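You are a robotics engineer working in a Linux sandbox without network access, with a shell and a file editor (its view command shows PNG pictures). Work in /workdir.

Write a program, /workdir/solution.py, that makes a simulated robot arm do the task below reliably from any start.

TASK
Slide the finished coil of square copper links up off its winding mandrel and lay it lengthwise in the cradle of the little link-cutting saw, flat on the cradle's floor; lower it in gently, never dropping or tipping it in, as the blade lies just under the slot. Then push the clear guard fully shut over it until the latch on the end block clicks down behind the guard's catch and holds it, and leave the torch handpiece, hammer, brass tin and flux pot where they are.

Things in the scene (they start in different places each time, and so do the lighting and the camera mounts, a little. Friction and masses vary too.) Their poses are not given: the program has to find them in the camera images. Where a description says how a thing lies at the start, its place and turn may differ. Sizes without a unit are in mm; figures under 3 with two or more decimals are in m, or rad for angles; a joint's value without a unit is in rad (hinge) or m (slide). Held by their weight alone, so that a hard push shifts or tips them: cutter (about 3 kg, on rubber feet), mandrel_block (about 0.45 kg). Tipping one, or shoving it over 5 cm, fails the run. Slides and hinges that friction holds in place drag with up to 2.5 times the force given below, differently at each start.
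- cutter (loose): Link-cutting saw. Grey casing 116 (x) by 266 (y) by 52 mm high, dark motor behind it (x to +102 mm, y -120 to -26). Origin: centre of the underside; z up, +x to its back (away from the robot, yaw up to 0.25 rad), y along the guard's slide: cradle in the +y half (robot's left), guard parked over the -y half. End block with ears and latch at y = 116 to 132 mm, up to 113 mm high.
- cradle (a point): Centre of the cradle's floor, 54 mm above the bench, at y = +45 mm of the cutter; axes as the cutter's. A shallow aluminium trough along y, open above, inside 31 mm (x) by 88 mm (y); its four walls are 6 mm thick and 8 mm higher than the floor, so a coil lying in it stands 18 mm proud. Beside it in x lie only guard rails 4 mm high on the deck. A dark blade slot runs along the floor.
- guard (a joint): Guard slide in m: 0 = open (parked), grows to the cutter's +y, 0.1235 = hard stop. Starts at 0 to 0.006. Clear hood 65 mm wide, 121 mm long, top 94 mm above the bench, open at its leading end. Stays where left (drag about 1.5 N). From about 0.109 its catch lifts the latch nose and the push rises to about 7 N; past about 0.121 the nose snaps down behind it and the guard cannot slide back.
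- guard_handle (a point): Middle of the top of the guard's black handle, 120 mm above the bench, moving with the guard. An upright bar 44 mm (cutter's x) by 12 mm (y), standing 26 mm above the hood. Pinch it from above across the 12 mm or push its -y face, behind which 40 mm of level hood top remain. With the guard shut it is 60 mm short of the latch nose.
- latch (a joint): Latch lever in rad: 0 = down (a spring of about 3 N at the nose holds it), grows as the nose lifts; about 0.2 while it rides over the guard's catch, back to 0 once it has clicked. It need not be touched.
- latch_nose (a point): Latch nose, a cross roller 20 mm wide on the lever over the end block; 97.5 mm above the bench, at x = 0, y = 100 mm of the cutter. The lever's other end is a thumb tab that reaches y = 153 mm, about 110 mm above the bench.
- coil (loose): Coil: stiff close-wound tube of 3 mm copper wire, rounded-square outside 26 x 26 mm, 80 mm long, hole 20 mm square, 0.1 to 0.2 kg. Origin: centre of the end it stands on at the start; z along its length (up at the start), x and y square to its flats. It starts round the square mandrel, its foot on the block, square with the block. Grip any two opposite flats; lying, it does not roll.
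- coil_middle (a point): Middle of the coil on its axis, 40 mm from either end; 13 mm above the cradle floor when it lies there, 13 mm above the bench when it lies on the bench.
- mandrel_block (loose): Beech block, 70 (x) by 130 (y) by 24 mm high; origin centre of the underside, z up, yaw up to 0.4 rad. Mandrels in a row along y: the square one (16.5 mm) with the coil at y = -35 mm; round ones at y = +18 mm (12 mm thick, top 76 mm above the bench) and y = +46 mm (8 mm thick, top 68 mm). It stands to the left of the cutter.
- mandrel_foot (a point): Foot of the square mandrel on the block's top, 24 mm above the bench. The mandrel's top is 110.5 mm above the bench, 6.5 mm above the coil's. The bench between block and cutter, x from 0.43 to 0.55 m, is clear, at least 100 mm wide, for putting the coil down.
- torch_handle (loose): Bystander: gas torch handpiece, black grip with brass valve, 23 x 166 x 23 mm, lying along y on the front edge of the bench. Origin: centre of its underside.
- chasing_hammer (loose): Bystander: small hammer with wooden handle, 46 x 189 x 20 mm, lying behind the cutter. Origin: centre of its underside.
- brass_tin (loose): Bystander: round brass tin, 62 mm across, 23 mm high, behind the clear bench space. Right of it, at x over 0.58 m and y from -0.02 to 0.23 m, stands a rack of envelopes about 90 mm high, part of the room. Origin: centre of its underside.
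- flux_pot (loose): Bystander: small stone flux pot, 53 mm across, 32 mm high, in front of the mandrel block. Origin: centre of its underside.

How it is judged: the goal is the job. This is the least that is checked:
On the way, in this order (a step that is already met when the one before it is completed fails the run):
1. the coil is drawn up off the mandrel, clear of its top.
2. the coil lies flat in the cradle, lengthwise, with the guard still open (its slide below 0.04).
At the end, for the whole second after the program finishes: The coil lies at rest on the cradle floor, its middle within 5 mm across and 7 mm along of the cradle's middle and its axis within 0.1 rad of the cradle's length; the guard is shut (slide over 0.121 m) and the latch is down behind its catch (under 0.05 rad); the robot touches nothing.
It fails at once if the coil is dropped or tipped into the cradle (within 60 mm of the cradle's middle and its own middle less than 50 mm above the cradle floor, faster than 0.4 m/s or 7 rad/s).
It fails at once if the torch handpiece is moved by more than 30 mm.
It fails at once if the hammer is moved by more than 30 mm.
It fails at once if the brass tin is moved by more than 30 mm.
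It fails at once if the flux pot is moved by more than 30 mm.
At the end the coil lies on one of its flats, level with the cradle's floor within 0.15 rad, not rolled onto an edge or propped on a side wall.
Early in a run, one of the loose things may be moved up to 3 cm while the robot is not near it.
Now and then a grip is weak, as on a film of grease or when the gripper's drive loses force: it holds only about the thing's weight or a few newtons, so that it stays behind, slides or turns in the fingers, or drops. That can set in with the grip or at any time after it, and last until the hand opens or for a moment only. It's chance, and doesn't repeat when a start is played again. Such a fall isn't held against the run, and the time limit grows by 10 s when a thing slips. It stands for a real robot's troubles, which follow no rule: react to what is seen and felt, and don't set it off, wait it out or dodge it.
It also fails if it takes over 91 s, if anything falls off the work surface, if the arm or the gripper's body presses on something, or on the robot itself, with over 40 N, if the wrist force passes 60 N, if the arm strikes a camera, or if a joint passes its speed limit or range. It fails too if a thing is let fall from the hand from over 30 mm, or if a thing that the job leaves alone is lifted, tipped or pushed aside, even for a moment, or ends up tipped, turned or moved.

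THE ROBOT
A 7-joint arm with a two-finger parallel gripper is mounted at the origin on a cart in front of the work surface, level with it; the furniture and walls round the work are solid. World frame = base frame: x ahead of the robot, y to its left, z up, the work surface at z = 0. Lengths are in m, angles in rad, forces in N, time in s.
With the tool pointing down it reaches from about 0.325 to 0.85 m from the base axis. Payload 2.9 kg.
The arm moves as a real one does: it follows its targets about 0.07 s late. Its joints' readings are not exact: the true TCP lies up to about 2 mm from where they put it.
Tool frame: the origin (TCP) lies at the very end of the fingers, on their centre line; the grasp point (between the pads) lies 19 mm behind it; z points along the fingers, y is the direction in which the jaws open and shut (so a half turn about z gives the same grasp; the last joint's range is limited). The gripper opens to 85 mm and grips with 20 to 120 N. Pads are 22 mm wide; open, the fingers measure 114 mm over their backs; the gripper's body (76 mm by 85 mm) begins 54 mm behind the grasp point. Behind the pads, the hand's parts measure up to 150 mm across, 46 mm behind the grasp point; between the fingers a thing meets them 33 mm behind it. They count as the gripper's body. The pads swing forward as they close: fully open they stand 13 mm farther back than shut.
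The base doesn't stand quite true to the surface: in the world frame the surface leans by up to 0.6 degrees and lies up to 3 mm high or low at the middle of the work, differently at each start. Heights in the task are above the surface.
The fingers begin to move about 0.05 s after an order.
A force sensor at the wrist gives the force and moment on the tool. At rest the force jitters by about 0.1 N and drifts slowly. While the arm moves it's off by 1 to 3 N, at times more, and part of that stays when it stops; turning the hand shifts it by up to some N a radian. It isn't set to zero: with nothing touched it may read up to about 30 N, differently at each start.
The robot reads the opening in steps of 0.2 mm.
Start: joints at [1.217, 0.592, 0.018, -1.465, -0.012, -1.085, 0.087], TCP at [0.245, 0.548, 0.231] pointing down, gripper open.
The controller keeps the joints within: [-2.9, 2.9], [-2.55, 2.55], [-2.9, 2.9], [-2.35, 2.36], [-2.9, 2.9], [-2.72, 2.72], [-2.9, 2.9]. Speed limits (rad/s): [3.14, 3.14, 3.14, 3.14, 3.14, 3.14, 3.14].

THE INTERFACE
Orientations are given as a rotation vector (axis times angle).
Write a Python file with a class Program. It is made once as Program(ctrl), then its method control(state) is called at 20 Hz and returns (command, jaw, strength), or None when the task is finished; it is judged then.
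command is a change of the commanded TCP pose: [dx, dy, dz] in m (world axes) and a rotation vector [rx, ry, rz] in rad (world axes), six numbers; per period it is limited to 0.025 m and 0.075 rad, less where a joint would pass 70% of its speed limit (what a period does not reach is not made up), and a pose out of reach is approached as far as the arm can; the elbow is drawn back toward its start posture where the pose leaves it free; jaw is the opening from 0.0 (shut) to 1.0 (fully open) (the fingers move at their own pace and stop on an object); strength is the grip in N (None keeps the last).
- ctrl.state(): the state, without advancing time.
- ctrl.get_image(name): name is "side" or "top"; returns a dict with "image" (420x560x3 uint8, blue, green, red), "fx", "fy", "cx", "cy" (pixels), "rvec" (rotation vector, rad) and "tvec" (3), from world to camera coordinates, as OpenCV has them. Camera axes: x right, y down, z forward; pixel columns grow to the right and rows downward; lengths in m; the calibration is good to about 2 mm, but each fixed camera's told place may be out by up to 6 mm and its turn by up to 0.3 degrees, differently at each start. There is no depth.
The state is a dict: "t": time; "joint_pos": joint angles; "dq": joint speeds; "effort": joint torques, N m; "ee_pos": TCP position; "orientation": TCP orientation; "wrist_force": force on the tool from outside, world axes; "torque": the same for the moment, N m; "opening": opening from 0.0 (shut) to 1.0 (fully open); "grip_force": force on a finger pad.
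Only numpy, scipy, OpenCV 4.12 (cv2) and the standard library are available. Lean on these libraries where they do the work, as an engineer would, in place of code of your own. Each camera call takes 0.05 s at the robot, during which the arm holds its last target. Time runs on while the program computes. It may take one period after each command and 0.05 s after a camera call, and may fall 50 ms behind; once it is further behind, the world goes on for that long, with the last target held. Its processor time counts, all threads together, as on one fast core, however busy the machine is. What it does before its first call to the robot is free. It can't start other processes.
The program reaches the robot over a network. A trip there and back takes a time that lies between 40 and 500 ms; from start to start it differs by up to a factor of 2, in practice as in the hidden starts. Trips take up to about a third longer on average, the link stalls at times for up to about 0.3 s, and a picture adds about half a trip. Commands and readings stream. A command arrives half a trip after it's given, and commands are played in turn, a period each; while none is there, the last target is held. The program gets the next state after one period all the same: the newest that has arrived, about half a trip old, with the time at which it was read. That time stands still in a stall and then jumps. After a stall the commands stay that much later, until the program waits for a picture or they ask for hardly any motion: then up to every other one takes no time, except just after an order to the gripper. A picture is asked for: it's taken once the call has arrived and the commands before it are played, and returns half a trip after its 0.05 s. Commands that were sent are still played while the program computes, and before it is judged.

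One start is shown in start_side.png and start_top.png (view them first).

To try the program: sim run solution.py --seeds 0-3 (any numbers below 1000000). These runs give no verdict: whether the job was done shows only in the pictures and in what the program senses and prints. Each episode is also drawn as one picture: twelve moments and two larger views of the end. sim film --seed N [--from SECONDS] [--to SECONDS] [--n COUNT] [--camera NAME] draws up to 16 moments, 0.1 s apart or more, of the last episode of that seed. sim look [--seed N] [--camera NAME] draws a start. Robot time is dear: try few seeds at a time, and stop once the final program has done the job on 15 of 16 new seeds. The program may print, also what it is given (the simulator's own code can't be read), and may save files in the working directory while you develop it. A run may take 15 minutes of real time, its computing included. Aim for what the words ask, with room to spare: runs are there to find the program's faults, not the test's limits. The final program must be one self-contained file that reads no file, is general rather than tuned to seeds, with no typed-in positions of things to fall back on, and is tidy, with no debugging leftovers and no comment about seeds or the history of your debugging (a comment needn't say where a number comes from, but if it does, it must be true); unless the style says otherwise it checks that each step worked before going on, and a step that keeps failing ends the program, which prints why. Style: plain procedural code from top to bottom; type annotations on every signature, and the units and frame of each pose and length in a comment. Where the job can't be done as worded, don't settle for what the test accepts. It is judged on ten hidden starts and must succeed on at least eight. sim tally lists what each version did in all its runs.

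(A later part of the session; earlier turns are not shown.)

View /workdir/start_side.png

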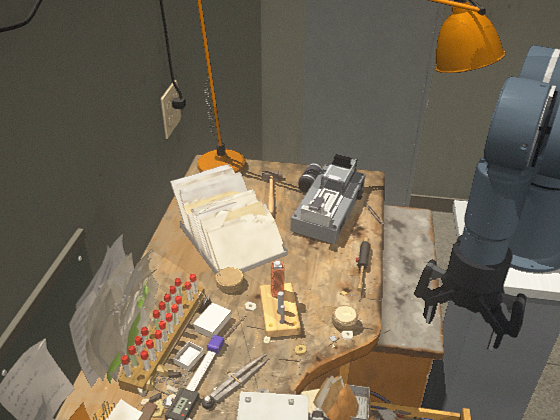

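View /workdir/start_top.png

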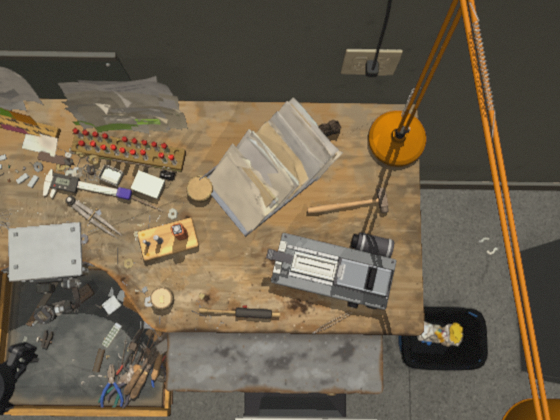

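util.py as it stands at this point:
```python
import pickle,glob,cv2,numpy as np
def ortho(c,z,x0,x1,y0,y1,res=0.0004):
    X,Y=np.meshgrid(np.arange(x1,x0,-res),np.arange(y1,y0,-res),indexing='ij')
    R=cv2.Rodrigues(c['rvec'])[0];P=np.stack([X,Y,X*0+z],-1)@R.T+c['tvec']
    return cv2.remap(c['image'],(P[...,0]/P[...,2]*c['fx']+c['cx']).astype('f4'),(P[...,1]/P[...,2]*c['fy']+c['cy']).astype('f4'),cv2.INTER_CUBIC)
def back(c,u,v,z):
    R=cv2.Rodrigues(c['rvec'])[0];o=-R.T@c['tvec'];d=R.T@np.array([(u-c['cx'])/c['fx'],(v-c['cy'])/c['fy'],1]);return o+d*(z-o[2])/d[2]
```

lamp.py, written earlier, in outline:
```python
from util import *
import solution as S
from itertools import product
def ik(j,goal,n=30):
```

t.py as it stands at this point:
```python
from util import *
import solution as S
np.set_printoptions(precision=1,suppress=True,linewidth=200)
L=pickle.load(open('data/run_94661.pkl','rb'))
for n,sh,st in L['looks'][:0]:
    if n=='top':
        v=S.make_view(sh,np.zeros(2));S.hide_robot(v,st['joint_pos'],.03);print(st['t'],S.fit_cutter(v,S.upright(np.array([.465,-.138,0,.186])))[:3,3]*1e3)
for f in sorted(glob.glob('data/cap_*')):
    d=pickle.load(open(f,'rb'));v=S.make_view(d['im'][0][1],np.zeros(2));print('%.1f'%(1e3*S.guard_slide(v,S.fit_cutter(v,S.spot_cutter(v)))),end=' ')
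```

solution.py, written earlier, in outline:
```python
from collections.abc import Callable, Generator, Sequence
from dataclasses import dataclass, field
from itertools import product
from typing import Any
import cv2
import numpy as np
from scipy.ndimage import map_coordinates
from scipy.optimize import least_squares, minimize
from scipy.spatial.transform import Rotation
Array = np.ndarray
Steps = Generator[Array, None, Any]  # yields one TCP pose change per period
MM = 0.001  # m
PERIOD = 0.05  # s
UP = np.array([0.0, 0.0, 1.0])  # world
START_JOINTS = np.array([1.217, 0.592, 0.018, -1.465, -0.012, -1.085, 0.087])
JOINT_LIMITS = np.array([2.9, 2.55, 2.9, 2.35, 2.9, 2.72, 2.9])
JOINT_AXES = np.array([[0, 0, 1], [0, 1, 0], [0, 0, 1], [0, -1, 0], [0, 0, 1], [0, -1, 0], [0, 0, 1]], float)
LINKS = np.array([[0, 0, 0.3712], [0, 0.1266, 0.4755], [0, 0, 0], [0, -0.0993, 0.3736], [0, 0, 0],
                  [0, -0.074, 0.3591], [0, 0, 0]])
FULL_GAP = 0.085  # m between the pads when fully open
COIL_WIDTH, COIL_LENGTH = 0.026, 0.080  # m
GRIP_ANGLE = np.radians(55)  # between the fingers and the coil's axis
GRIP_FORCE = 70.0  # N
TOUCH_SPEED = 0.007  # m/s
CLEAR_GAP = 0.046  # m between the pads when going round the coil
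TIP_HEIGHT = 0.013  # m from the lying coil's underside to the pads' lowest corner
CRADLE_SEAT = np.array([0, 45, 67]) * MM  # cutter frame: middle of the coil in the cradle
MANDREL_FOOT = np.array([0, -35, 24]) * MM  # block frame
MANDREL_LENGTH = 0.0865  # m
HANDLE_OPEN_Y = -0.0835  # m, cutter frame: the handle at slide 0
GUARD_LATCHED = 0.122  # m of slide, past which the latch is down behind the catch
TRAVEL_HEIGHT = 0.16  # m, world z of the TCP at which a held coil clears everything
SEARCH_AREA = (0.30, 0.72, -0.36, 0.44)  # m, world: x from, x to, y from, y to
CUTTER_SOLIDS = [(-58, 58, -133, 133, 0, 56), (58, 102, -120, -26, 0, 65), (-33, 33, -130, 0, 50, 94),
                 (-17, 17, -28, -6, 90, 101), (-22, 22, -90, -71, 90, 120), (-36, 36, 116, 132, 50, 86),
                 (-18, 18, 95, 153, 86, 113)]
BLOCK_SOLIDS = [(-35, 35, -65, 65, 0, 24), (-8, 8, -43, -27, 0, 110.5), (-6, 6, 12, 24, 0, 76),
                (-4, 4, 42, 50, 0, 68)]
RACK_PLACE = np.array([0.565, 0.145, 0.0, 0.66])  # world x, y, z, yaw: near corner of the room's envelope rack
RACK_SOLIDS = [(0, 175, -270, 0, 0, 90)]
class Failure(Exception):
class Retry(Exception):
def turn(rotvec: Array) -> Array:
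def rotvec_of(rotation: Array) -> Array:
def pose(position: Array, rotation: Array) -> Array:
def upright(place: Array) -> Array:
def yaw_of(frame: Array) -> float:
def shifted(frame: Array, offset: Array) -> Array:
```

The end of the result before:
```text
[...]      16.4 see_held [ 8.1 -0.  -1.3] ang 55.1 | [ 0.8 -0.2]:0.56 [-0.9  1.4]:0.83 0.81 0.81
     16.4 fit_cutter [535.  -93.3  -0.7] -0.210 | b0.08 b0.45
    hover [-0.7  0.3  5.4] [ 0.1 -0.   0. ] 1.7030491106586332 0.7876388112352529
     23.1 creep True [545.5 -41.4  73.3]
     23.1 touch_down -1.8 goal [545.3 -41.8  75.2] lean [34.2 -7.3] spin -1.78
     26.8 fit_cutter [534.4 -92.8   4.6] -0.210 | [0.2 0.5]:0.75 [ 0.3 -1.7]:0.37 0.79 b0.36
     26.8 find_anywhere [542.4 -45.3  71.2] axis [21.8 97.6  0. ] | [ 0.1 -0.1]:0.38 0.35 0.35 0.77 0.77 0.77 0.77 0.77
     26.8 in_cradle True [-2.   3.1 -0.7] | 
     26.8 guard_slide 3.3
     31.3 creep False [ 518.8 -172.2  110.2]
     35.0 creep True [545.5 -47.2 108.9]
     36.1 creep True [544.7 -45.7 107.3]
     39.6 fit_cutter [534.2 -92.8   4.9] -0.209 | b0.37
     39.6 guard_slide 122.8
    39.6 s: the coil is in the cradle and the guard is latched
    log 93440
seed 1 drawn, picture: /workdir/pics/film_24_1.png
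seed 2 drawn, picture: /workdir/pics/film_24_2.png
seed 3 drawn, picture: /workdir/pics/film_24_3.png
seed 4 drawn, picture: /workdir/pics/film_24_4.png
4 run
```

```bash
cd /workdir; cat > fin.py <<'E'
from util import *
import solution as S,sys
np.set_printoptions(precision=1,suppress=True,linewidth=200);o=[]
for k in sys.argv[1:]:
    L=pickle.load(open('data/run_%s.pkl'%k,'rb'));e=L['ev'][-1];row=[]
    v=S.make_view(L['looks'][e[0]-2][1],np.zeros(2));v.centre=e[3][0]
    c=S.fit_cutter(v,S.at_height(S.spot_cutter(v),e[2][2,3]-.067))
    for sh,z in ((L['looks'][e[0]-2][1],.074),(L['looks'][-2][1],.074)):
        X,Y=np.meshgrid(np.arange(.04,-.04,-.0003),np.arange(.135,-.03,-.0003),indexing='ij')
        uv=S.project(v,S.from_frame(c,np.dstack([X,Y,X*0+z]))).astype('f4');a=cv2.remap(sh['image'],uv,None,cv2.INTER_CUBIC)
        if not row:
            cv2.rectangle(a,(int(50/.3),int(27/.3)),(int(130/.3),int(53/.3)),(0,255,0))
            b,g,r=cv2.split(a.astype('f4'));m=np.clip(r-b-15,0,60);cop=np.clip(cv2.split(cv2.remap(sh['image'],uv,None,cv2.INTER_CUBIC).astype('f4'))[2]-b-15,0,60)*(abs(X)<.022)*(Y<.1)*(Y>-.008)
            print(k,(cop*X).sum()/cop.sum()*1e3,(cop*Y).sum()/cop.sum()*1e3-45)
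        row.append(a)
    o.append(np.hstack(row))
cv2.imwrite('z.png',np.vstack(o))
E
python3 fin.py 94661 79503 89736 01725 91257 93440
```

View /workdir/z.png

```text
94661 -0.08012625795924072 2.4199356788444177
79503 -1.5153483179813494 1.5062816909542036
89736 -0.09513930678776325 1.426239889025048
01725 -1.5499937715786334 0.02879722258693107
91257 -1.714335082605312 0.6765471925620901
93440 -2.879039634629887 2.884568540232223
```

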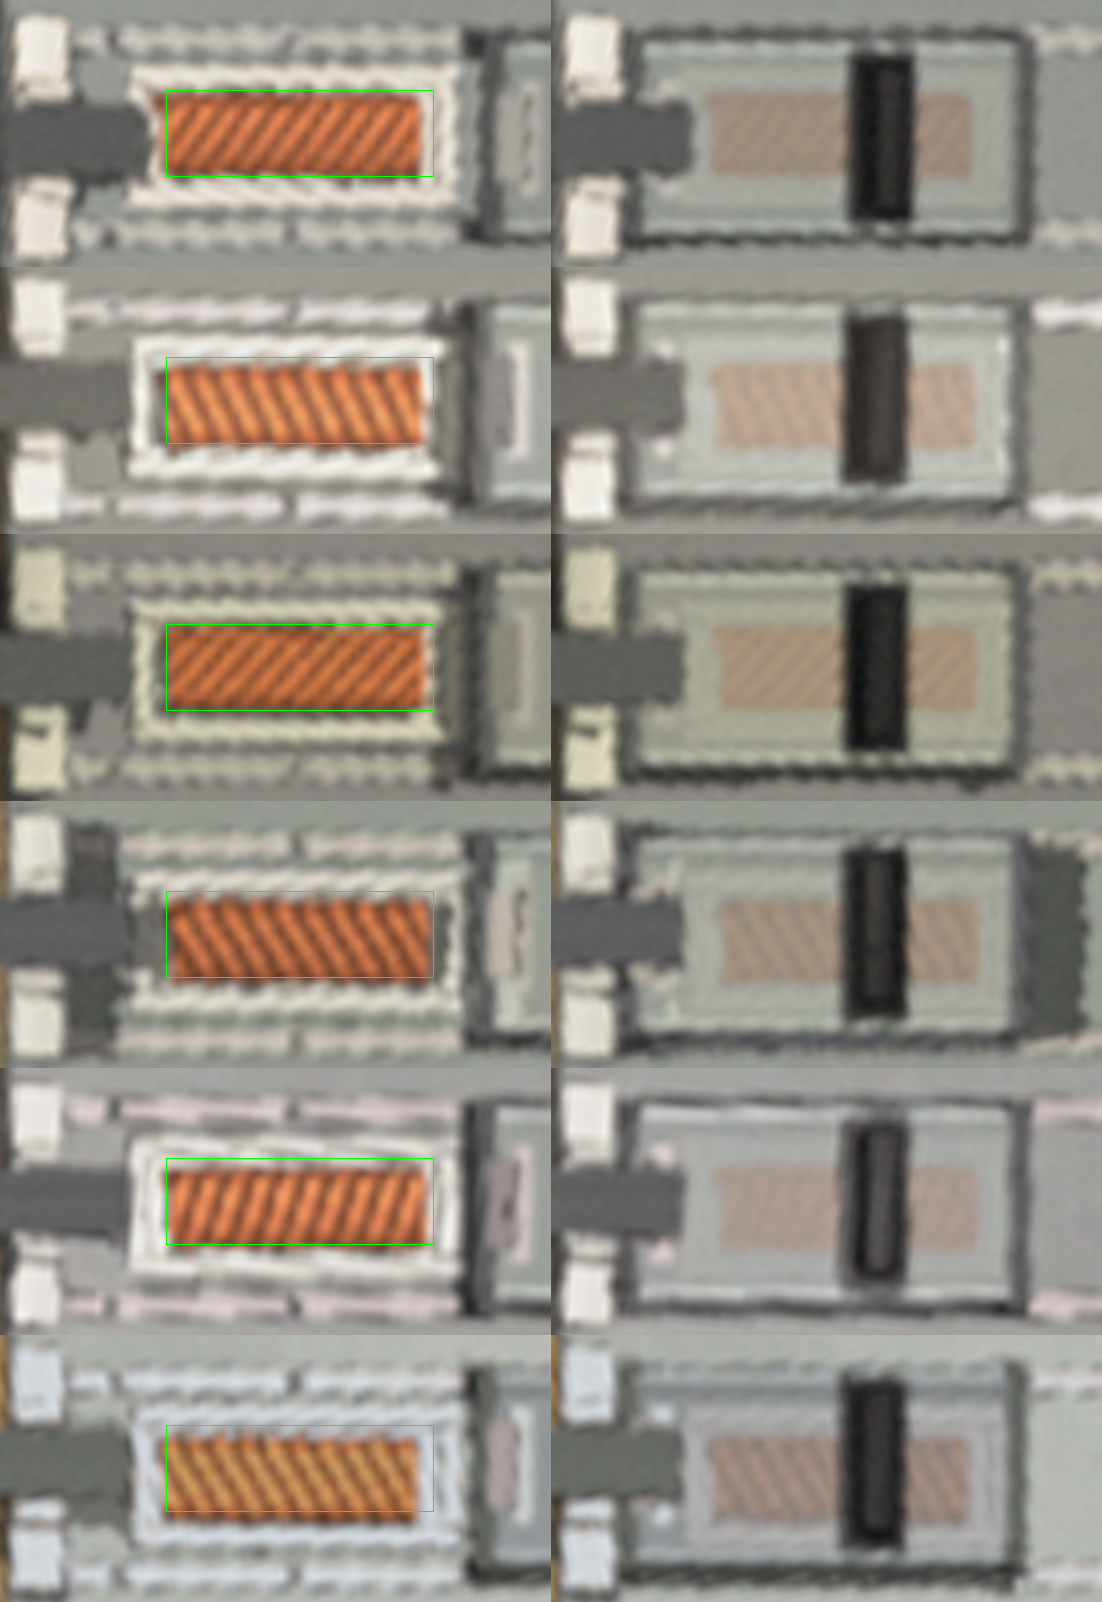

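```bash
cd /workdir; cat > t.py <<'E'
from lamp import *
for k in '94661 79503 89736 01725 91257 93440'.split():
    L=pickle.load(open('data/run_%s.pkl'%k,'rb'));v=S.make_view(L['looks'][0][1],np.zeros(2))
    e=[e for e in L['ev'] if len(e[3])==1][-1];st=L['looks'][e[0]-1][2];p=S.arm_frames(st['joint_pos'])[1]
    S.hide_robot(v,st['joint_pos'],.024)
    end=st['ee_pos']+[0,.035,0]
    print(k,st['joint_pos'],p[3],S.project(v,p[3]).round(),S.project(v,end).round(),S.sample(v.hidden,S.project(v,end[None])),'lamp %.3f'%min(lamp(s['joint_pos']) for s,_,_ in L['st'][::3]))
    for n,sh,_ in L['looks'][:2]+L['looks'][e[0]-3:e[0]]:
        r=S.make_view(sh,np.zeros(2));P=L['ev'][0][2][:3,3] if sh is L['looks'][0][1] or sh is L['looks'][1][1] else _['ee_pos'];c=S.project(r,P).astype(int)
        print('   ',n,'%.2f'%np.sort(r.redness[c[1]-28:c[1]+28,c[0]-28:c[0]+28].ravel())[-50],end='')
    print()
E
python3 t.py
```

```text
94661 [-0.6   0.78  0.18 -1.64  0.4  -1.15  0.69] [ 0.35 -0.08  0.71] [442. 337.] [357. 278.] [0.] lamp -0.006
    top 0.22    side 0.27    top 0.24    side 0.26    side 0.26
79503 [-0.68  0.7   0.26 -1.79  0.53 -0.93 -2.23] [ 0.32 -0.09  0.73] [434. 348.] [331. 253.] [0.] lamp 0.006
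    top 0.20    side 0.17    top 0.22    side 0.24    side 0.24
89736 [-0.4   0.79  0.15 -1.62  0.48 -1.1   0.78] [ 0.36 -0.01  0.71] [372. 312.] [304. 244.] [0.] lamp 0.070
    top 0.21    side 0.27    top 0.23    side 0.27    side 0.26
01725 [-0.56  0.7   0.14 -1.8   0.65 -0.91  0.86] [ 0.33 -0.06  0.73] [405. 334.] [327. 254.] [0.] lamp 0.032
    top 0.21    side 0.27    top 0.23    side 0.26    side 0.26
91257 [-0.5   0.77  0.15 -1.67  0.51 -1.05  0.8 ] [ 0.35 -0.05  0.71] [396. 315.] [324. 252.] [0.] lamp 0.036
    top 0.21    side 0.27    top 0.24    side 0.26    side 0.27
93440 [-0.5   0.76  0.15 -1.66  0.62 -0.95  0.98] [ 0.35 -0.04  0.72] [401. 339.] [320. 235.] [0.] lamp 0.033
    top 0.17    side 0.20    top 0.17    side 0.22    side 0.22
```

```bash
cd /workdir; cat > t2.py <<'E'
from lamp import *
L=pickle.load(open('data/run_94661.pkl','rb'))
for s,_,_ in L['st'][::4]:
    if lamp(s['joint_pos'])<.02: print('%.1f %.3f'%(s['t'],lamp(s['joint_pos'])),s['ee_pos']*1e3,np.degrees(S.hand_values(S.pose(s['ee_pos'],S.turn(s['orientation'])))[3:5]),s['effort'])
E
python3 t2.py; sim film --seed 0 --from 33.3 --to 39.3 --n 4 --camera top; sim film --seed 0 --from 33.3 --to 39.3 --n 4
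```

```text
33.9 0.004 [ 452.06 -107.14  146.95] [19.15  3.1 ] [-41.2   13.36  10.86  39.13   5.39  -9.01  -0.95]
34.1 0.008 [ 450.75 -108.71  120.83] [27.17  4.88] [-19.57 -41.94   8.74  34.7    5.07  -8.99  -0.91]
34.3 -0.003 [ 449.1  -108.92  101.44] [33.05  6.19] [  -0.34 -106.76    6.3    28.81    5.8    -8.33   -0.73]
34.5 -0.004 [ 451.98 -103.9   101.13] [34.19  6.43] [-12.61 -97.89   7.42  30.54   5.26  -8.69  -0.54]
34.7 -0.003 [ 452.61 -101.33  101.24] [34.43  6.56] [ -26.2  -104.33    8.     31.72    3.71   -8.63    1.06]
35.1 -0.004 [ 453.55 -101.15  101.41] [34.63  6.43] [ -23.21 -123.22    8.96   27.74   -3.24   -8.51    0.84]
35.3 -0.003 [ 454.01 -100.48  101.42] [34.66  6.48] [ -20.47 -123.41    9.59   35.41   -5.72   -9.13    0.86]
35.5 -0.003 [ 456.21 -100.35  101.61] [34.54  6.5 ] [ -29.58 -108.38    9.45   29.2    -5.57   -7.06    0.75]
35.7 -0.003 [ 456.22 -101.06  101.47] [34.54  6.51] [-22.81 -71.9    9.57  22.05  -5.5    0.65   0.86]
35.9 -0.003 [ 457.8  -101.97  100.32] [34.4   6.31] [-23.95 -39.01   9.63  11.25  -5.6    5.27   0.8 ]
36.1 -0.002 [ 458.16 -102.16   96.87] [34.4  6.3] [-23.68 -46.49   9.52  -1.16  -5.6    5.78   0.75]
36.3 -0.000 [ 456.7  -101.29   93.24] [34.48  6.44] [-23.67 -48.93   9.36   1.    -5.65   5.59   0.61]
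36.5 0.001 [ 456.21 -101.06   90.49] [34.49  6.48] [-23.59 -47.81   9.5   -0.02  -5.54   5.47   0.41]
36.7 0.001 [ 456.02 -101.02   87.91] [34.49  6.5 ] [-23.52 -47.75   9.42  -0.05  -5.57   5.5    0.07]
36.9 0.001 [ 455.97 -100.97   85.47] [34.5  6.5] [-23.57 -47.99   9.58  -0.15  -5.64   5.5   -0.51]
37.1 0.001 [ 455.99 -100.97   83.07] [34.5  6.5] [-23.64 -48.17   9.48  -0.28  -5.57   5.49  -0.68]
37.3 0.001 [ 455.96 -100.95   80.75] [34.49  6.5 ] [-23.57 -48.22   9.56  -0.37  -5.53   5.53  -0.83]
37.5 0.001 [ 455.93 -100.99   78.25] [34.5  6.5] [-23.56 -48.46   9.49  -0.39  -5.63   5.46  -0.82]
37.7 0.002 [ 455.98 -101.     75.95] [34.49  6.5 ] [-23.6  -48.65   9.58  -0.49  -5.57   5.48  -0.79]
37.9 0.002 [ 456.11 -100.47   75.13] [34.63  6.51] [-22.5  -58.06   9.13  -2.51  -6.74   7.02  -0.66]
38.1 0.002 [ 455.64 -100.79   74.23] [34.56  6.57] [-23.09 -78.94   9.45  -0.72  -5.51   4.72   0.37]
38.3 0.002 [ 455.1  -100.37   74.19] [34.6   6.63] [-23.48 -98.61   9.69  -0.38  -5.59   4.63   0.81]
38.5 0.002 [ 455.21 -100.33   74.27] [34.61  6.62] [ -23.05 -169.67    9.18   -0.69   -5.41   -1.9     0.8 ]
38.7 0.001 [ 455.83 -101.22   90.44] [34.42  6.49] [ -20.54 -138.54    6.86    5.84   -3.13   -8.09    0.83]
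38.9 -0.005 [ 455.77 -101.71  106.39] [34.25  6.42] [  -4.94 -117.93    1.19   10.75   -0.72   -6.89    0.82]
39.1 0.007 [ 452.88 -100.22  113.54] [31.61  6.24] [  55.98 -220.79  -24.2    -5.76   -6.83    7.87    0.92]
39.3 0.001 [454.55 -99.95 139.63] [22.68  4.4 ] [  31.69 -108.07  -21.86   -0.06   -7.34    6.92    0.96]
picture: /workdir/pics/part_2_0.png
picture: /workdir/pics/part_3_0.png
```

View /workdir/pics/part_2_0.png

View /workdir/pics/part_3_0.png

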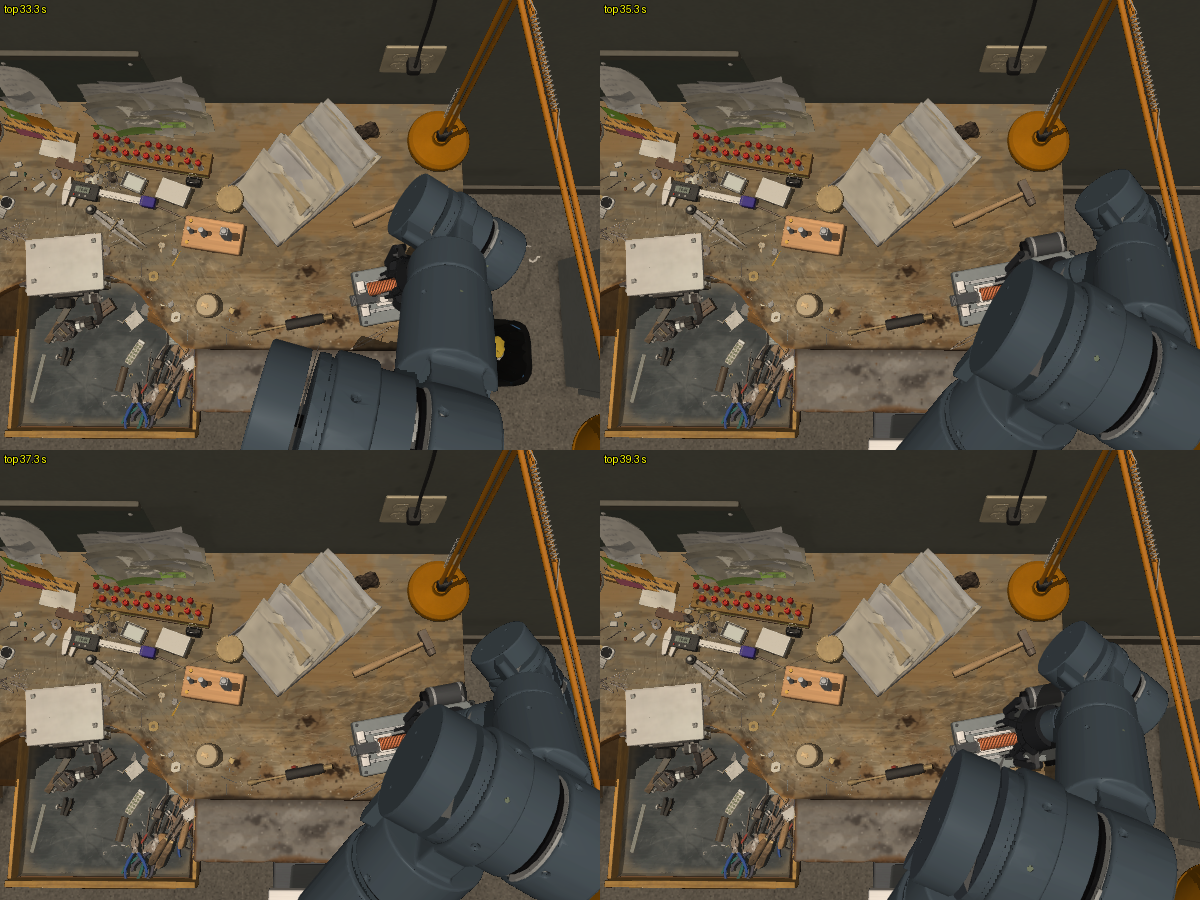

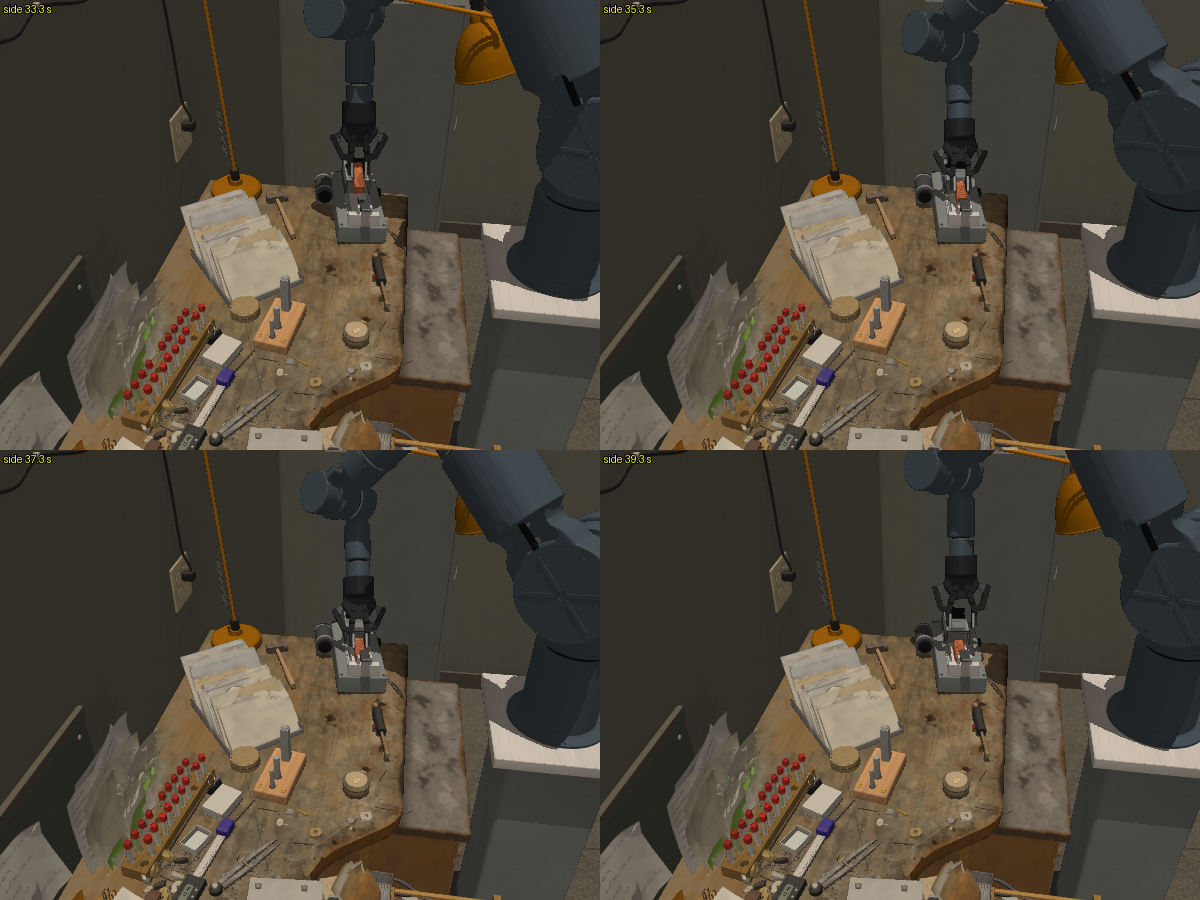

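```bash
cd /workdir; cat > t.py <<'E'
from util import *
import solution as S
np.set_printoptions(precision=1,suppress=True,linewidth=200)
for k in '94661 79503 89736 01725 91257 93440'.split():
    L=pickle.load(open('data/run_%s.pkl'%k,'rb'));o=[];seen={}
    for e in L['ev']: seen.setdefault(e[0],[]).append(e)
    for n,es in seen.items():
        st=L['looks'][n-1][2]
        if len(es)==2 and st['opening']<.35:
            z=S.turn(st['orientation'])[:,2];o.append([np.degrees(np.arccos(abs(e[2][:3,2]@z))) for e in es])
    print(k,np.diff(o).ravel())
E
python3 t.py
```

```text
94661 [-0.3  1.1  2.8]
79503 [0.9 0.2]
89736 [2.3 6.2]
01725 [0.4 0.5]
91257 [-0.3  1.8]
93440 [-0.4  2.3]
```

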